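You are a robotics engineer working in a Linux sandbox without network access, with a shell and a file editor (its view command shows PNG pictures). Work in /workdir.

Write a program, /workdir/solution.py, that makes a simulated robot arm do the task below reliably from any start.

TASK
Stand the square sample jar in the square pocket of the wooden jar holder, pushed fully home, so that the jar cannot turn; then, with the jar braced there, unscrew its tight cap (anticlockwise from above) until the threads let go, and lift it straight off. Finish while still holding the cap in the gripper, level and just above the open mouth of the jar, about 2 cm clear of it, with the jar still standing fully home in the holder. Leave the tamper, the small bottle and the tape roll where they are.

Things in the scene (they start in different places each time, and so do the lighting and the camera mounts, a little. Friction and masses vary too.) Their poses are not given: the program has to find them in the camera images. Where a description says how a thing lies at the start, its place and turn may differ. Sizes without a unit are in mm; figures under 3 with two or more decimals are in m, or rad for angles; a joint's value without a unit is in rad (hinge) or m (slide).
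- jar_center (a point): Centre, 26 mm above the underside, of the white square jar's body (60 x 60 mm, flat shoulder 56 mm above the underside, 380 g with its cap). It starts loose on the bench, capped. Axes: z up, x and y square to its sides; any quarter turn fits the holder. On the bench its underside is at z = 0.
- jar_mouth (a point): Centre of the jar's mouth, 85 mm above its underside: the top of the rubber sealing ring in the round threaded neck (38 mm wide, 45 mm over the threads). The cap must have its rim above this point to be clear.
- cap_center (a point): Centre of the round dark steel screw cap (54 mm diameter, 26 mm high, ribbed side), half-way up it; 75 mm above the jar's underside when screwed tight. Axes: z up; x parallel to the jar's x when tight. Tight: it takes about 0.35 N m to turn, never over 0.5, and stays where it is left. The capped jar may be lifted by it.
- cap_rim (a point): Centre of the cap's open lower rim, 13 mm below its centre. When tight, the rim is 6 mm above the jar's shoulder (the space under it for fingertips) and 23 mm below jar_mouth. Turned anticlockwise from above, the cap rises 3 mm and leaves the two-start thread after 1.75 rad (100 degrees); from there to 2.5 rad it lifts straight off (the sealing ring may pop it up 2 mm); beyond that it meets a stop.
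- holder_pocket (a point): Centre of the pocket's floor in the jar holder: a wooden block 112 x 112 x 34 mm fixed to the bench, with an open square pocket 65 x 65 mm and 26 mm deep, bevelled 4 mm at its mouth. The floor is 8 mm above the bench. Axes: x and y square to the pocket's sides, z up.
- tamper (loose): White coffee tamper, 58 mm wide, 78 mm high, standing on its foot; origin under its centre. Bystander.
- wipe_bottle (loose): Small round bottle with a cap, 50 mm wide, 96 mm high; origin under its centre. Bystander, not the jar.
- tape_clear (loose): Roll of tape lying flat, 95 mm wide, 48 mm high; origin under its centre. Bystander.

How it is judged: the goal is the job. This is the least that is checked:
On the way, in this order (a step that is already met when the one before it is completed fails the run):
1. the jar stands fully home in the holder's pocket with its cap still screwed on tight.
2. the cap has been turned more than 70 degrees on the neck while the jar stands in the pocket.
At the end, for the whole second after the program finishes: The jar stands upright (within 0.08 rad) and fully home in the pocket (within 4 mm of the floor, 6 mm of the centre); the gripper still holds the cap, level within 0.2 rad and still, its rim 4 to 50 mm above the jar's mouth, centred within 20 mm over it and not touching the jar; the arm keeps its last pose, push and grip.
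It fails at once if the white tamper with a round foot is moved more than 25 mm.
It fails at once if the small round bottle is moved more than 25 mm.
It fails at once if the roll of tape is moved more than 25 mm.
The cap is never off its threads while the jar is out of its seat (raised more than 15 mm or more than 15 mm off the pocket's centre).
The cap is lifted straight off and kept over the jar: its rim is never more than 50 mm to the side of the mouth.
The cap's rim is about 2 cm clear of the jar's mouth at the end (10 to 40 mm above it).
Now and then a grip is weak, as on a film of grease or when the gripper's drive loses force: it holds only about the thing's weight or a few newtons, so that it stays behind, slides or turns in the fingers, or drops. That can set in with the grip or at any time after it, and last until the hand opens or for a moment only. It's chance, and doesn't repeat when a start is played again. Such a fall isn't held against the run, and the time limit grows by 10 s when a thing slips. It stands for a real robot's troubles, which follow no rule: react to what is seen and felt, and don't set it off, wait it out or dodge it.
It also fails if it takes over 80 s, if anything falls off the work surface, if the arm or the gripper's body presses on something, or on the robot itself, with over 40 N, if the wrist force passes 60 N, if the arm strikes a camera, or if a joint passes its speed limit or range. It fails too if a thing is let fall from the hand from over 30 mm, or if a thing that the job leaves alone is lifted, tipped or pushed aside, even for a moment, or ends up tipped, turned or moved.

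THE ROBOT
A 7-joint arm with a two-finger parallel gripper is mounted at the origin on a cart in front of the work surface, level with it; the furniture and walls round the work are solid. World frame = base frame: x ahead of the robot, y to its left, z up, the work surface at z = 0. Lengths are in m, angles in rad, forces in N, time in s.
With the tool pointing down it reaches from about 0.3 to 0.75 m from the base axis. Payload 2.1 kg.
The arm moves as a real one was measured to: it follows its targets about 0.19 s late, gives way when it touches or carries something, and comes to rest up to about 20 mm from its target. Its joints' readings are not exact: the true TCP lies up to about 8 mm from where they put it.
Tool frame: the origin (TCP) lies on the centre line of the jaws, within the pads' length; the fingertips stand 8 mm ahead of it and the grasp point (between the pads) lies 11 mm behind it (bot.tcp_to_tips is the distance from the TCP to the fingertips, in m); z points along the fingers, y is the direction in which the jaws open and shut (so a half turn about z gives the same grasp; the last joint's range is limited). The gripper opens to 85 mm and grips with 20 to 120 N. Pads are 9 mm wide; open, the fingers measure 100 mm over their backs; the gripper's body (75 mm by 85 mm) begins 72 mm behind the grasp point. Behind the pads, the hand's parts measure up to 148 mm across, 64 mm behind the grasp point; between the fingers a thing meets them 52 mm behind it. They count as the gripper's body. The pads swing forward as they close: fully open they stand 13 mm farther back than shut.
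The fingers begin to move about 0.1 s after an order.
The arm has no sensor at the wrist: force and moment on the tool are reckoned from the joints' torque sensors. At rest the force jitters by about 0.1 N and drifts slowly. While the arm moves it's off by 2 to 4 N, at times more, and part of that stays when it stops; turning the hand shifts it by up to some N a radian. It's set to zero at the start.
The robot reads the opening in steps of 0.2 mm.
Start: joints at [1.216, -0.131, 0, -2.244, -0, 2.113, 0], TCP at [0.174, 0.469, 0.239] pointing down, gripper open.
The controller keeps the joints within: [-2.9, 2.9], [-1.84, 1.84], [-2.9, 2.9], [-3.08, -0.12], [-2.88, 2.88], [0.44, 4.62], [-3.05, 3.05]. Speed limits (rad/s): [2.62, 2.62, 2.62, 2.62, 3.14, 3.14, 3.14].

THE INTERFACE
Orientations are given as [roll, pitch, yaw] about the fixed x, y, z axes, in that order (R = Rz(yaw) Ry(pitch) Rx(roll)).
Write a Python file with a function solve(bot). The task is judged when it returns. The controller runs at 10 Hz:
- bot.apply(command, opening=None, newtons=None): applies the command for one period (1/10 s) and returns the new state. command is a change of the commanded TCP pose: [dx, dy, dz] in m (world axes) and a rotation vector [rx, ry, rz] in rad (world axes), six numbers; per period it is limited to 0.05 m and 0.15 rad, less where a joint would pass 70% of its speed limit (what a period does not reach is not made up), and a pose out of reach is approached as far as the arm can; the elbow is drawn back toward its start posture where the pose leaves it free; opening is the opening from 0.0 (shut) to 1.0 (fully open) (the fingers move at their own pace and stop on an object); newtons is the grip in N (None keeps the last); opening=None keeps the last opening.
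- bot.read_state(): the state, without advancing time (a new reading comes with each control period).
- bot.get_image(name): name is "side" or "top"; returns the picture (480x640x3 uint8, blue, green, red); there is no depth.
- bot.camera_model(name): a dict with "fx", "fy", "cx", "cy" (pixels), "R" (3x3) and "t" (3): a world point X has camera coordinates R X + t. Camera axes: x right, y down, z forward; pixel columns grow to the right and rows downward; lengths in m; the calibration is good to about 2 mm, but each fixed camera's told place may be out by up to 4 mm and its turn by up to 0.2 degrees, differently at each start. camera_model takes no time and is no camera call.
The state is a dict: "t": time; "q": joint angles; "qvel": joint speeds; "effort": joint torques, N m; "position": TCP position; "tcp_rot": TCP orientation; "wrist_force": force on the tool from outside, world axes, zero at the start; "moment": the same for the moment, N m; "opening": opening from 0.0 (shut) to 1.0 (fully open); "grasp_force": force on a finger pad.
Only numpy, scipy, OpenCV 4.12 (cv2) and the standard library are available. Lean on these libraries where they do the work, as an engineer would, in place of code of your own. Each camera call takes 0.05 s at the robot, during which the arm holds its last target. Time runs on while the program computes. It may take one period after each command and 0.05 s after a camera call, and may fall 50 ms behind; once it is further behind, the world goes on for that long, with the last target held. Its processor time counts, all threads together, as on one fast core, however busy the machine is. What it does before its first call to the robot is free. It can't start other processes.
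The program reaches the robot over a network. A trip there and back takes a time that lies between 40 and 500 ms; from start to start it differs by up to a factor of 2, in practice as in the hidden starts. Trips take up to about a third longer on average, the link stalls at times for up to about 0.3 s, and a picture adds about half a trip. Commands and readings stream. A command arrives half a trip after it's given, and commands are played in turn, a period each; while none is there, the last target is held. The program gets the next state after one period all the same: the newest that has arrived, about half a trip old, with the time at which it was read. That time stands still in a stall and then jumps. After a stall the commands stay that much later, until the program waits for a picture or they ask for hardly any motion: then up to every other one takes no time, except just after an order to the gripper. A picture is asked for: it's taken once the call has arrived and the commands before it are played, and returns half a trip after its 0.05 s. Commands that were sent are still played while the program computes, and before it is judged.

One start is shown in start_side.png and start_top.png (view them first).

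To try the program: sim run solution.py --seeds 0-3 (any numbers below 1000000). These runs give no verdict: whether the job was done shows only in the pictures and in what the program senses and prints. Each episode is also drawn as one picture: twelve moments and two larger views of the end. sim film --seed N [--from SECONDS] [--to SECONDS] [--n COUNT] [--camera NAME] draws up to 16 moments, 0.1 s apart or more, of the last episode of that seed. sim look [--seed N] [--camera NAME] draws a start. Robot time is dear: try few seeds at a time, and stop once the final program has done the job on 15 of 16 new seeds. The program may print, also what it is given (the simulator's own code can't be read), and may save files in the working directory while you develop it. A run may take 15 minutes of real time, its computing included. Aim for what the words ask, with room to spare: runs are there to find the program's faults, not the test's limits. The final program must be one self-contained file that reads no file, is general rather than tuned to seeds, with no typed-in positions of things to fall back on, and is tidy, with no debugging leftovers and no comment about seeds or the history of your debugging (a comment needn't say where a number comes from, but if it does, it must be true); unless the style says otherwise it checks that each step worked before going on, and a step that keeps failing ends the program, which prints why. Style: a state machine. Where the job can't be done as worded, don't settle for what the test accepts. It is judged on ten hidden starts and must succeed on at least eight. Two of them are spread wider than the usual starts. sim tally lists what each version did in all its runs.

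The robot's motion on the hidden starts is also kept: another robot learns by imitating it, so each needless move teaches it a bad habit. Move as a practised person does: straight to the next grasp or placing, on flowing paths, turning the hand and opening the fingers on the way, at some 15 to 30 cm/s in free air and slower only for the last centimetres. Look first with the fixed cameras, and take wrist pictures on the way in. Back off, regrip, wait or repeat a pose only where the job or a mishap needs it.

View /workdir/start_side.png

View /workdir/start_top.png

```bash
cd /workdir; ls -la; sim --help; sim run --help; sim look --help; sim film --help; nproc; python3 -V
```

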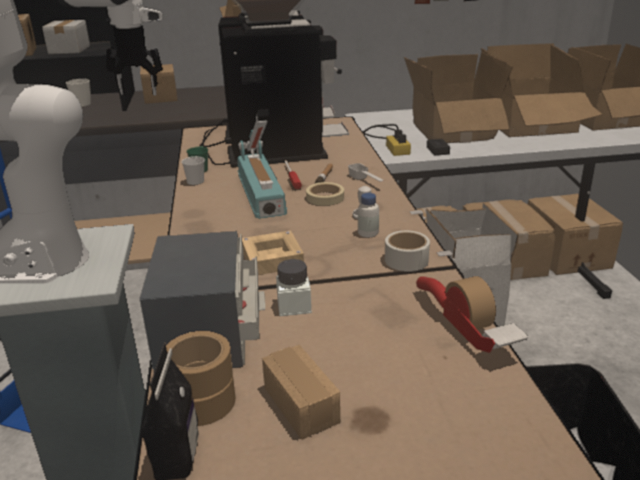

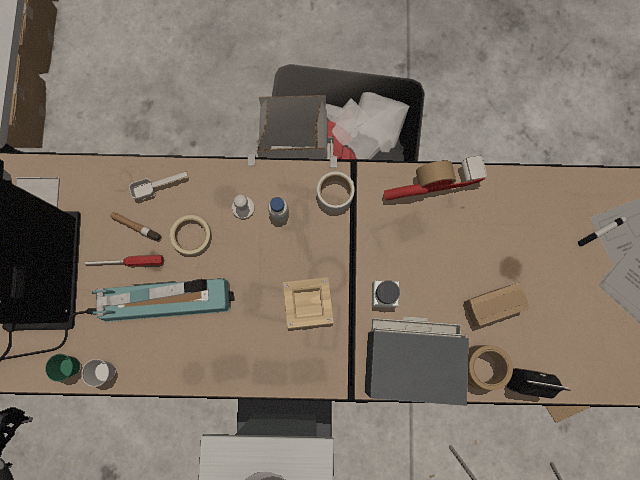

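```text
total 860
drwxr-xr-x  3 agent agent   4096 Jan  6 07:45 .
drwxr-xr-x 23 root  root    4096 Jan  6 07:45 ..
drwxr-xr-x  2 agent agent   4096 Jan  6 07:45 pics
-rw-r--r--  1 agent agent 353345 Jan  1  1970 start_side.png
-rw-r--r--  1 agent agent 511897 Jan  1  1970 start_top.png
usage: sim [-h] {run,look,film,tally} ...

positional arguments:
  {run,look,film,tally}

options:
  -h, --help            show this help message and exit
usage: sim run [-h] [--seeds SEEDS] [--film] program

positional arguments:
  program

options:
  -h, --help     show this help message and exit
  --seeds SEEDS
  --film
usage: sim look [-h] [--seed SEED] [--camera CAMERA]

options:
  -h, --help       show this help message and exit
  --seed SEED
  --camera CAMERA
usage: sim film [-h] [--seed SEED] [--from START] [--to STOP] [--n N]
                [--camera CAMERA]

options:
  -h, --help       show this help message and exit
  --seed SEED
  --from START
  --to STOP
  --n N
  --camera CAMERA
4
Python 3.13.15
```

```bash
cd /workdir; for s in 0 1 2; do sim look --seed $s; done; sim look --seed 3 --camera top; ls -la pics; sim tally
```

```text
picture: /workdir/pics/look_1.png
picture: /workdir/pics/look_2.png
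picture: /workdir/pics/look_3.png
picture: /workdir/pics/look_4.png
total 1584
drwxr-xr-x 2 agent agent   4096 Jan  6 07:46 .
drwxr-xr-x 3 agent agent   4096 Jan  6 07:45 ..
-rw-r--r-- 1 agent agent 356875 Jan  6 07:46 look_1.png
-rw-r--r-- 1 agent agent 362250 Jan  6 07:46 look_2.png
-rw-r--r-- 1 agent agent 364434 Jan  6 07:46 look_3.png
-rw-r--r-- 1 agent agent 520301 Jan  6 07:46 look_4.png
no runs yet
```

```bash
cd /workdir; mkdir -p data; cat > cap.py <<'E'
import numpy as np, cv2, pickle, time, os
def solve(bot):
    s=bot.read_state()
    d={'s':s}
    for n in ('top','side'):
        d[n]=bot.get_image(n); d[n+'_m']=bot.camera_model(n)
        print(n,d[n+'_m'], bot.read_state()['t'])
    d['top2']=bot.get_image('top')
    print(s, bot.tcp_to_tips, [a for a in dir(bot) if not a.startswith('_')])
    pickle.dump(d,open('/workdir/data/cap_%d.pkl'%time.time_ns(),'wb'))
E
time sim run cap.py --seeds 0-3; ls data pics
```

```text
seed 0: ran (2.13 s)
  peaks (forces smoothed over 0.04 s; joint_speed as a share of its limit): {'wrist_N': 0.04, 'joint_speed': 0.0}
  printed:
    top {'fx': 559.093601872245, 'fy': 559.093601872245, 'cx': 320.3717265733758, 'cy': 243.64313559735308, 'R': array([[ 0.00401531, -0.99998889,  0.00246739],
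           [-0.98392435, -0.00439132, -0.17853174],
           [ 0.1785406 , -0.00171086, -0.98393106]]), 't': array([-0.0973932 ,  0.61466656,  1.28252768])} 0.2
    side {'fx': 627.0192941982501, 'fy': 627.0192941982501, 'cx': 327.8069034188724, 'cy': 231.8262367832437, 'R': array([[ 0.98608088, -0.16511034, -0.01957217],
           [-0.08868316, -0.4227262 , -0.9019079 ],
           [ 0.14064065,  0.89108986, -0.43148473]]), 't': array([-0.60406703,  0.07551462,  1.36678976])} 0.4833
    {'t': 0.0, 'q': array([ 1.21598548e+00, -1.26499048e-01,  2.77102947e-05, -2.24344974e+00,
           -2.27118298e-07,  2.11274254e+00,  2.73945745e-05]), 'qvel': array([-0.00095306, -0.00033586, -0.00082903,  0.00026867,  0.00075048,
            0.00113747,  0.0002273 ]), 'effort': array([ -0.04503549, -27.12417961,  -0.11881121,  23.48751107,
             0.67392177,   2.50391535,  -0.05679952]), 'position': array([0.1736038 , 0.46861737, 0.23713678]), 'tcp_rot': array([3.14158885, 0.00420815, 1.21598568]), 'wrist_force': array([0., 0., 0.]), 'moment': array([-0.00142449, -0.00092141, -0.00214265]), 'grasp_force': 0.0, 'opening': 1.0008196721311475} 0.008 ['IKError', 'apply', 'camera_model', 'get_image', 'read_state', 'tcp_to_tips']
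seed 1: ran (2.49 s)
  peaks (forces smoothed over 0.04 s; joint_speed as a share of its limit): {'wrist_N': 0.04, 'joint_speed': 0.0}
  printed:
    top {'fx': 559.093601872245, 'fy': 559.093601872245, 'cx': 320.3717265733758, 'cy': 243.64313559735308, 'R': array([[-0.01916821, -0.99980352,  0.00505075],
           [-0.98786101,  0.01815989, -0.15427519],
           [ 0.15415315, -0.00794661, -0.98801501]]), 't': array([-0.10358423,  0.58693956,  1.29342921])} 0.275
    side {'fx': 627.0192941982501, 'fy': 627.0192941982501, 'cx': 327.8069034188724, 'cy': 231.8262367832437, 'R': array([[ 0.98896899, -0.14782959, -0.00931392],
           [-0.07629946, -0.45452377, -0.88746072],
           [ 0.12695956,  0.87838178, -0.46078924]]), 't': array([-0.60601067,  0.04429729,  1.37878152])} 0.675
    {'t': 0.0, 'q': array([ 1.21600306e+00, -1.26482940e-01,  3.19877718e-06, -2.24346724e+00,
            4.73793104e-06,  2.11278903e+00, -7.34599030e-06]), 'qvel': array([-8.13617073e-04,  1.82759415e-05,  9.90249390e-04,  1.09359932e-03,
            8.70172881e-04,  4.13655761e-04,  5.00494461e-04]), 'effort': array([ -0.03861659, -27.0764169 ,  -0.09584994,  23.54436724,
             0.71646819,   2.52225958,  -0.05754735]), 'position': array([0.17360735, 0.46862099, 0.23712475]), 'tcp_rot': array([-3.14158898,  0.00419527,  1.21601113]), 'wrist_force': array([0., 0., 0.]), 'moment': array([ 0.00211439, -0.00483763,  0.00143126]), 'grasp_force': 0.0, 'opening': 1.0008196721311475} 0.008 ['IKError', 'apply', 'camera_model', 'get_image', 'read_state', 'tcp_to_tips']
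seed 2: ran (2.18 s)
  peaks (forces smoothed over 0.04 s; joint_speed as a share of its limit): {'wrist_N': 0.04, 'joint_speed': 0.0}
  printed:
    top {'fx': 559.093601872245, 'fy': 559.093601872245, 'cx': 320.3717265733758, 'cy': 243.64313559735308, 'R': array([[-0.02872714, -0.99956017, -0.00736263],
           [-0.98449625,  0.02956773, -0.17289557],
           [ 0.17303722,  0.00228169, -0.98491264]]), 't': array([-0.08976136,  0.60190113,  1.31202517])} 0.2083
    side {'fx': 627.0192941982501, 'fy': 627.0192941982501, 'cx': 327.8069034188724, 'cy': 231.8262367832437, 'R': array([[ 0.98778395, -0.15498454, -0.01620675],
           [-0.08084809, -0.42079622, -0.90354531],
           [ 0.13321582,  0.89381784, -0.42818595]]), 't': array([-0.61558475,  0.09315547,  1.37682057])} 0.5083
    {'t': 0.0, 'q': array([ 1.21602671e+00, -1.26482339e-01,  1.45030524e-05, -2.24345138e+00,
           -1.43845098e-05,  2.11280313e+00,  4.36746887e-06]), 'qvel': array([ 5.94931030e-04,  3.98736628e-04,  5.32145811e-04, -4.26507148e-04,
            7.52458423e-04, -7.28968672e-05,  2.05732635e-04]), 'effort': array([ -0.04589715, -27.12025765,  -0.16723509,  23.48699009,
             0.68700687,   2.50715694,  -0.10846244]), 'position': array([0.1735985 , 0.46863568, 0.23713294]), 'tcp_rot': array([3.14157851, 0.00416591, 1.21604415]), 'wrist_force': array([0., 0., 0.]), 'moment': array([ 0.0005325 ,  0.0027781 , -0.00151306]), 'grasp_force': 0.0, 'opening': 1.0008196721311475} 0.008 ['IKError', 'apply', 'camera_model', 'get_image', 'read_state', 'tcp_to_tips']
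seed 3: ran (2.52 s)
  peaks (forces smoothed over 0.04 s; joint_speed as a share of its limit): {'wrist_N': 0.04, 'joint_speed': 0.0}
  printed:
    top {'fx': 559.093601872245, 'fy': 559.093601872245, 'cx': 320.3717265733758, 'cy': 243.64313559735308, 'R': array([[-0.01242803, -0.9999054 , -0.00589439],
           [-0.9868278 ,  0.01321595, -0.16123346],
           [ 0.1612961 ,  0.00381294, -0.98689869]]), 't': array([-0.09815021,  0.59919908,  1.3121324 ])} 0.2833
    side {'fx': 627.0192941982501, 'fy': 627.0192941982501, 'cx': 327.8069034188724, 'cy': 231.8262367832437, 'R': array([[ 0.98820051, -0.15099187,  0.02571393],
           [-0.04412922, -0.44143768, -0.89620611],
           [ 0.14667094,  0.88449659, -0.4428921 ]]), 't': array([-0.61673331,  0.0401123 ,  1.37340108])} 0.6917
    {'t': 0.0, 'q': array([ 1.21600967e+00, -1.26485501e-01, -3.05191199e-06, -2.24345338e+00,
            2.83935782e-05,  2.11277977e+00,  9.90973235e-06]), 'qvel': array([ 9.71835411e-05,  5.86933921e-04, -2.27487803e-04, -2.04487323e-04,
            2.90475286e-04, -8.90353683e-04,  8.13804964e-05]), 'effort': array([ 2.59445593e-03, -2.70998613e+01, -1.42298702e-01,  2.34433707e+01,
            6.85765128e-01,  2.53487961e+00, -4.75790695e-02]), 'position': array([0.17360374, 0.46862592, 0.23713157]), 'tcp_rot': array([-3.14156805,  0.00418811,  1.21598208]), 'wrist_force': array([0., 0., 0.]), 'moment': array([-0.00140722, -0.00195629, -0.00299151]), 'grasp_force': 0.0, 'opening': 1.0008196721311475} 0.008 ['IKError', 'apply', 'camera_model', 'get_image', 'read_state', 'tcp_to_tips']
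4 run
data:
cap_1799221621108899996.pkl
cap_1799221621181212207.pkl
cap_1799221621277004866.pkl
cap_1799221621525420684.pkl

pics:
look_1.png
look_2.png
look_3.png
look_4.png

real	0m5.453s
user	0m0.027s
sys	0m0.000s
```

```bash
cd /workdir; cat > cap.py <<'E'
import numpy as np, cv2, pickle, time, os
def solve(bot):
    d={'s':bot.read_state()}
    for n in ('top','side'):
        d[n]=bot.get_image(n); d[n+'_m']=bot.camera_model(n)
    k='%08d'%(abs(d['top_m']['t'][0])*1e8)
    print(k)
    pickle.dump(d,open('/workdir/data/c_%s.pkl'%k,'wb'))
E
sim run cap.py --seeds 4-19 | grep -v -e peaks -e printed | paste - - | tee caplog.txt
cat > org.py <<'E'
import pickle,glob,os,re
ks={9739:0,10358:1,8976:2,9815:3}
for f in glob.glob('data/cap_*'):
    d=pickle.load(open(f,'rb')); os.rename(f,'data/s%d.pkl'%ks[int(abs(d['top_m']['t'][0])*1e5)])
for l in open('caplog.txt'):
    m=re.match(r'seed (\d+).*\s(\d{8})',l)
    if m: os.rename('data/c_%s.pkl'%m[2],'data/s%s.pkl'%m[1])
E
python3 org.py; ls data
cat > mont.py <<'E'
import pickle,cv2,numpy as np
T=[];S=[]
for i in range(20):
    d=pickle.load(open(f'data/s{i}.pkl','rb'))
    t=cv2.resize(d['top'][150:410,190:490],None,fx=1.3,fy=1.3,interpolation=cv2.INTER_CUBIC); cv2.putText(t,str(i),(5,20),0,.7,(0,255,255),2);T.append(t)
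    t=cv2.resize(d['side'][150:410,170:470],None,fx=1.3,fy=1.3,interpolation=cv2.INTER_CUBIC); cv2.putText(t,str(i),(5,20),0,.7,(0,255,255),2);S.append(t)
for n,L in(('T',T),('S',S)):
    cv2.imwrite(f'pics/m{n}.png',np.vstack([np.hstack(L[i*5:i*5+5]) for i in range(4)]))
E
python3 mont.py
```

View /workdir/pics/mT.png

View /workdir/pics/mS.png

```text
seed 4: ran (1.91 s)	    09843997
seed 5: ran (1.86 s)	    09929095
seed 6: ran (1.95 s)	    12965346
seed 7: ran (1.96 s)	    12166027
seed 8: ran (2.24 s)	    10032656
seed 9: ran (2.13 s)	    09813289
seed 10: ran (1.85 s)	    11197186
seed 11: ran (2.2 s)	    11091345
seed 12: ran (2.0 s)	    13004892
seed 13: ran (1.97 s)	    08948857
seed 14: ran (2.23 s)	    08897835
seed 15: ran (1.91 s)	    09598424
seed 16: ran (1.97 s)	    10341551
seed 17: ran (2.18 s)	    09292262
seed 18: ran (2.0 s)	    08908287
seed 19: ran (2.23 s)	    09727372
16 run	
s0.pkl
s1.pkl
s10.pkl
s11.pkl
s12.pkl
s13.pkl
s14.pkl
s15.pkl
s16.pkl
s17.pkl
s18.pkl
s19.pkl
s2.pkl
s3.pkl
s4.pkl
s5.pkl
s6.pkl
s7.pkl
s8.pkl
s9.pkl
```

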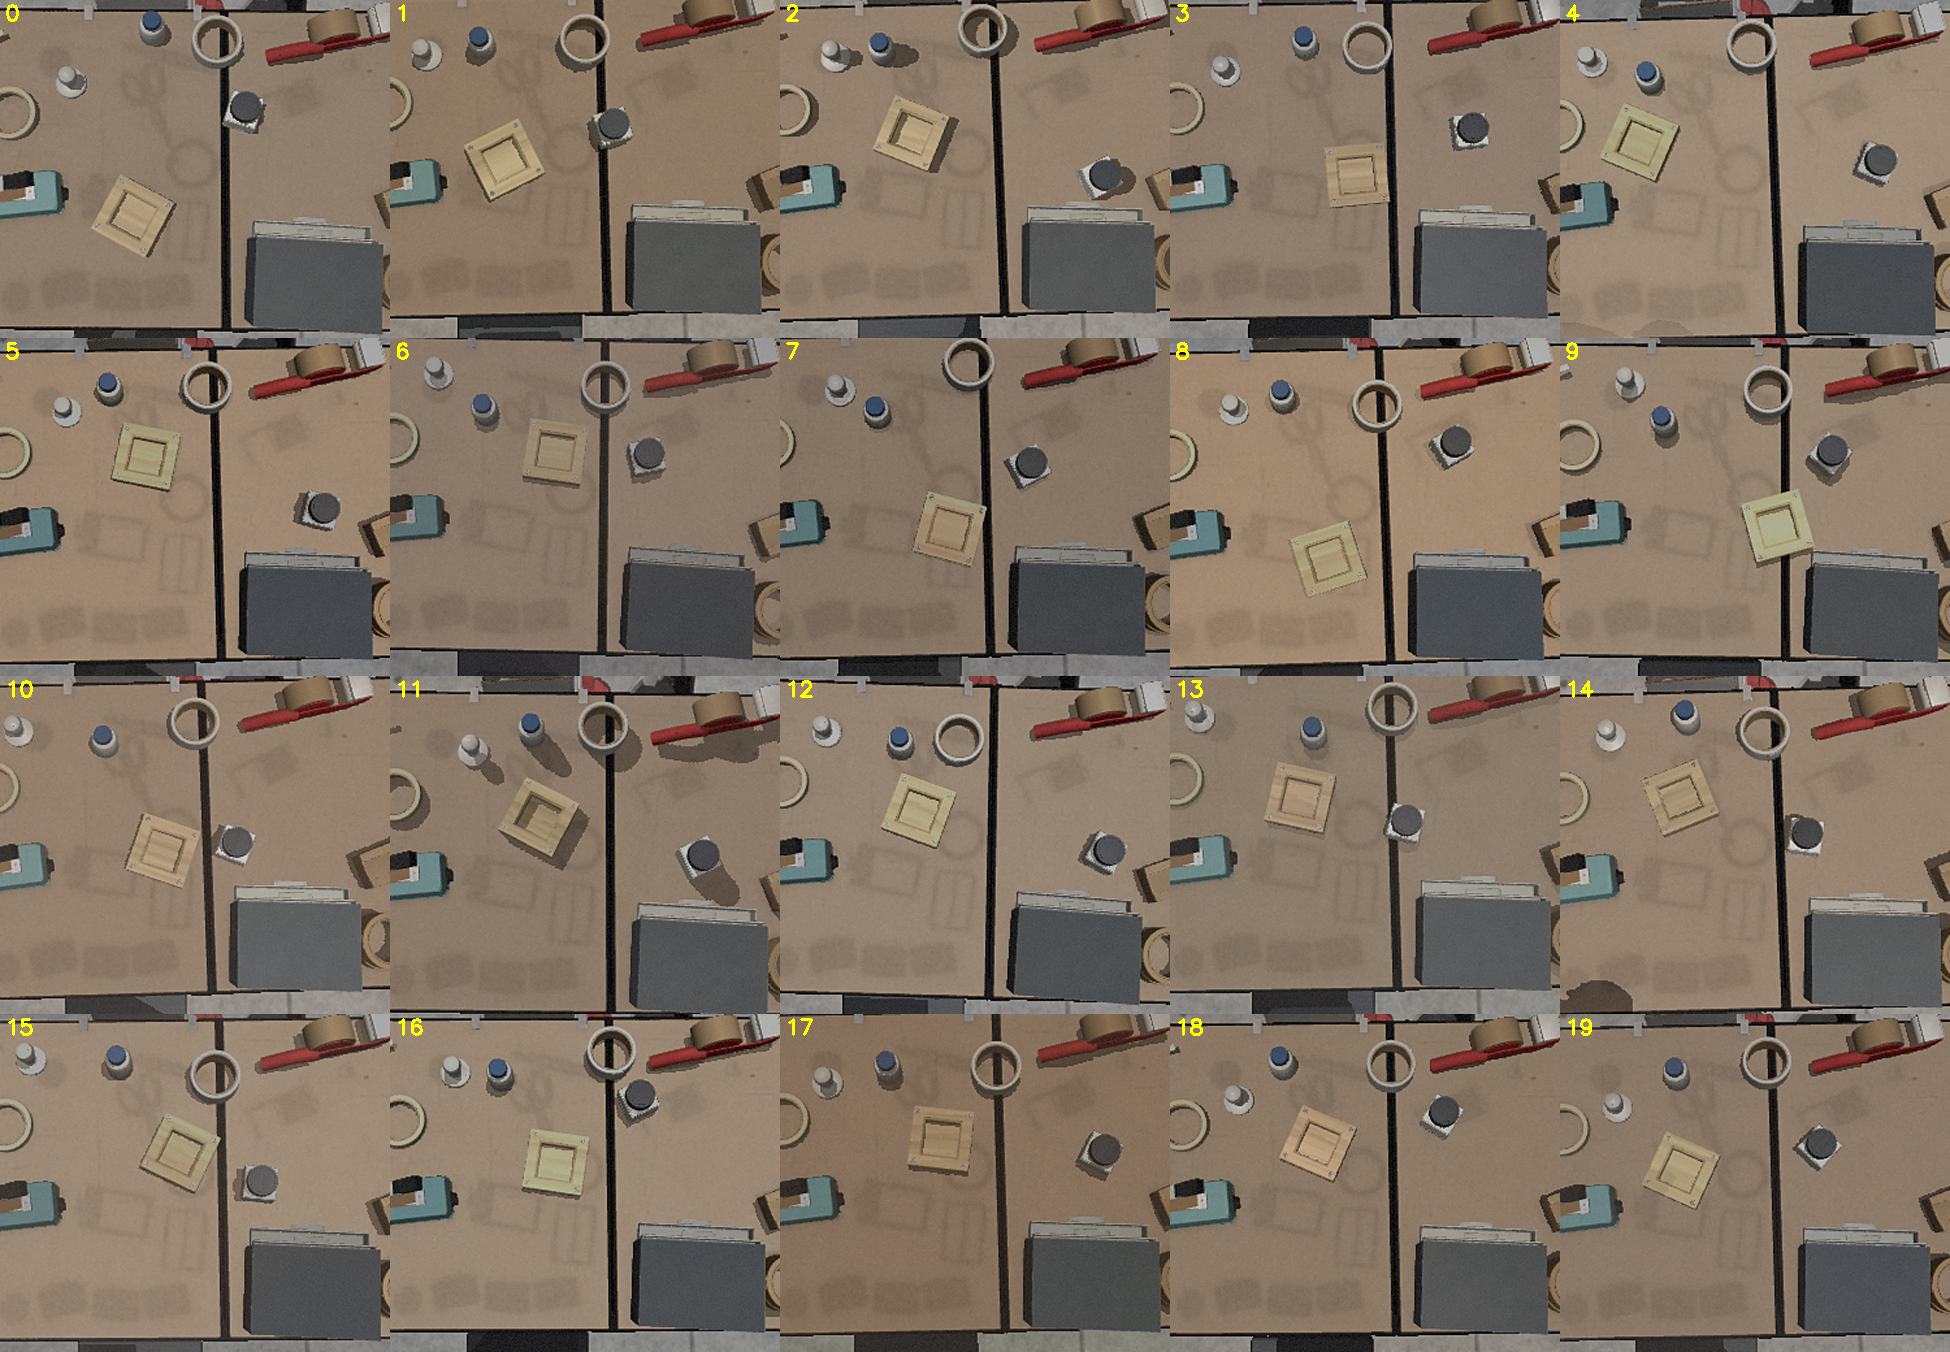

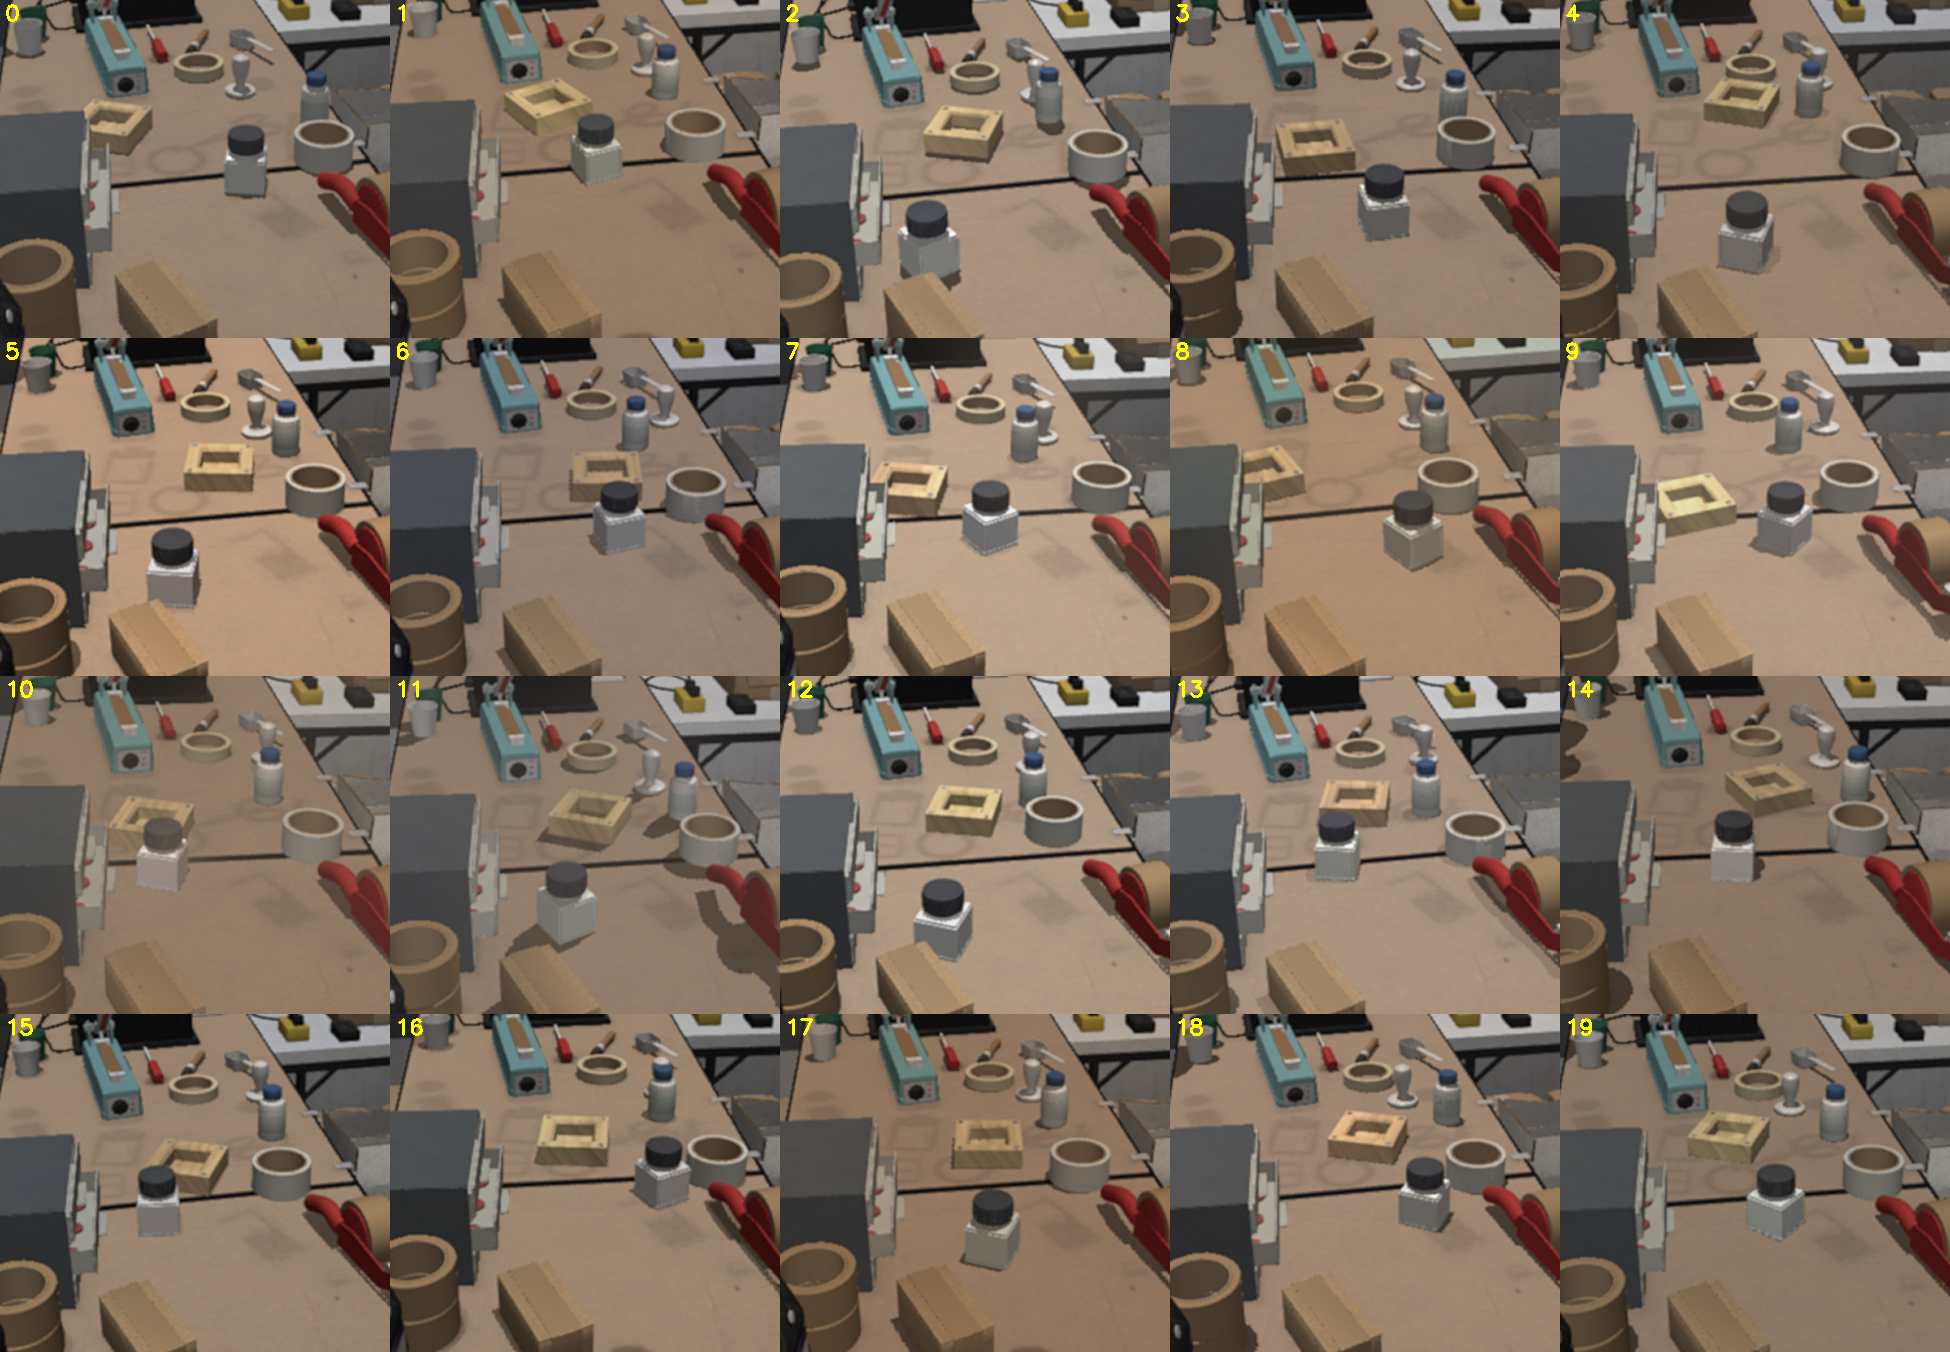

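```bash
cd /workdir; cat > z.py <<'E'
import pickle,cv2,numpy as np
P={0:((293,316),(378,234),(258,246),(359,272)),6:((317,237),(388,240),(336,254),(346,288)),11:((304,259),(430,290),(323,258),(305,322)),10:((315,283),(371,280),(287,260),(294,285))}
rows=[]
for i,ps in P.items():
    d=pickle.load(open(f'data/s{i}.pkl','rb'))
    r=[]
    for k,(u,v) in enumerate(ps):
        im=d['top' if k<2 else 'side']
        h=[36,24,44,36][k]
        r.append(cv2.resize(im[v-h:v+h,u-h:u+h],(432,432),interpolation=cv2.INTER_NEAREST))
    rows.append(np.hstack(r))
    for n in('top','side'):
        m=d[n+'_m'];print(n,-m['R'].T@m['t'])
cv2.imwrite('pics/z.png',np.vstack(rows))
E
python3 z.py
```

View /workdir/pics/z.png

```text
top [ 0.37619321 -0.09249869  1.37189662]
side [ 0.41012962 -1.2857482   0.64603324]
top [ 0.36267815 -0.12412316  1.39536081]
side [ 0.41379819 -1.29268562  0.66867759]
top [ 0.35602239 -0.10633758  1.36611287]
side [ 0.41468423 -1.28824799  0.64890032]
top [ 0.36647389 -0.10743052  1.39895856]
side [ 0.42490178 -1.26721889  0.6445561 ]
```

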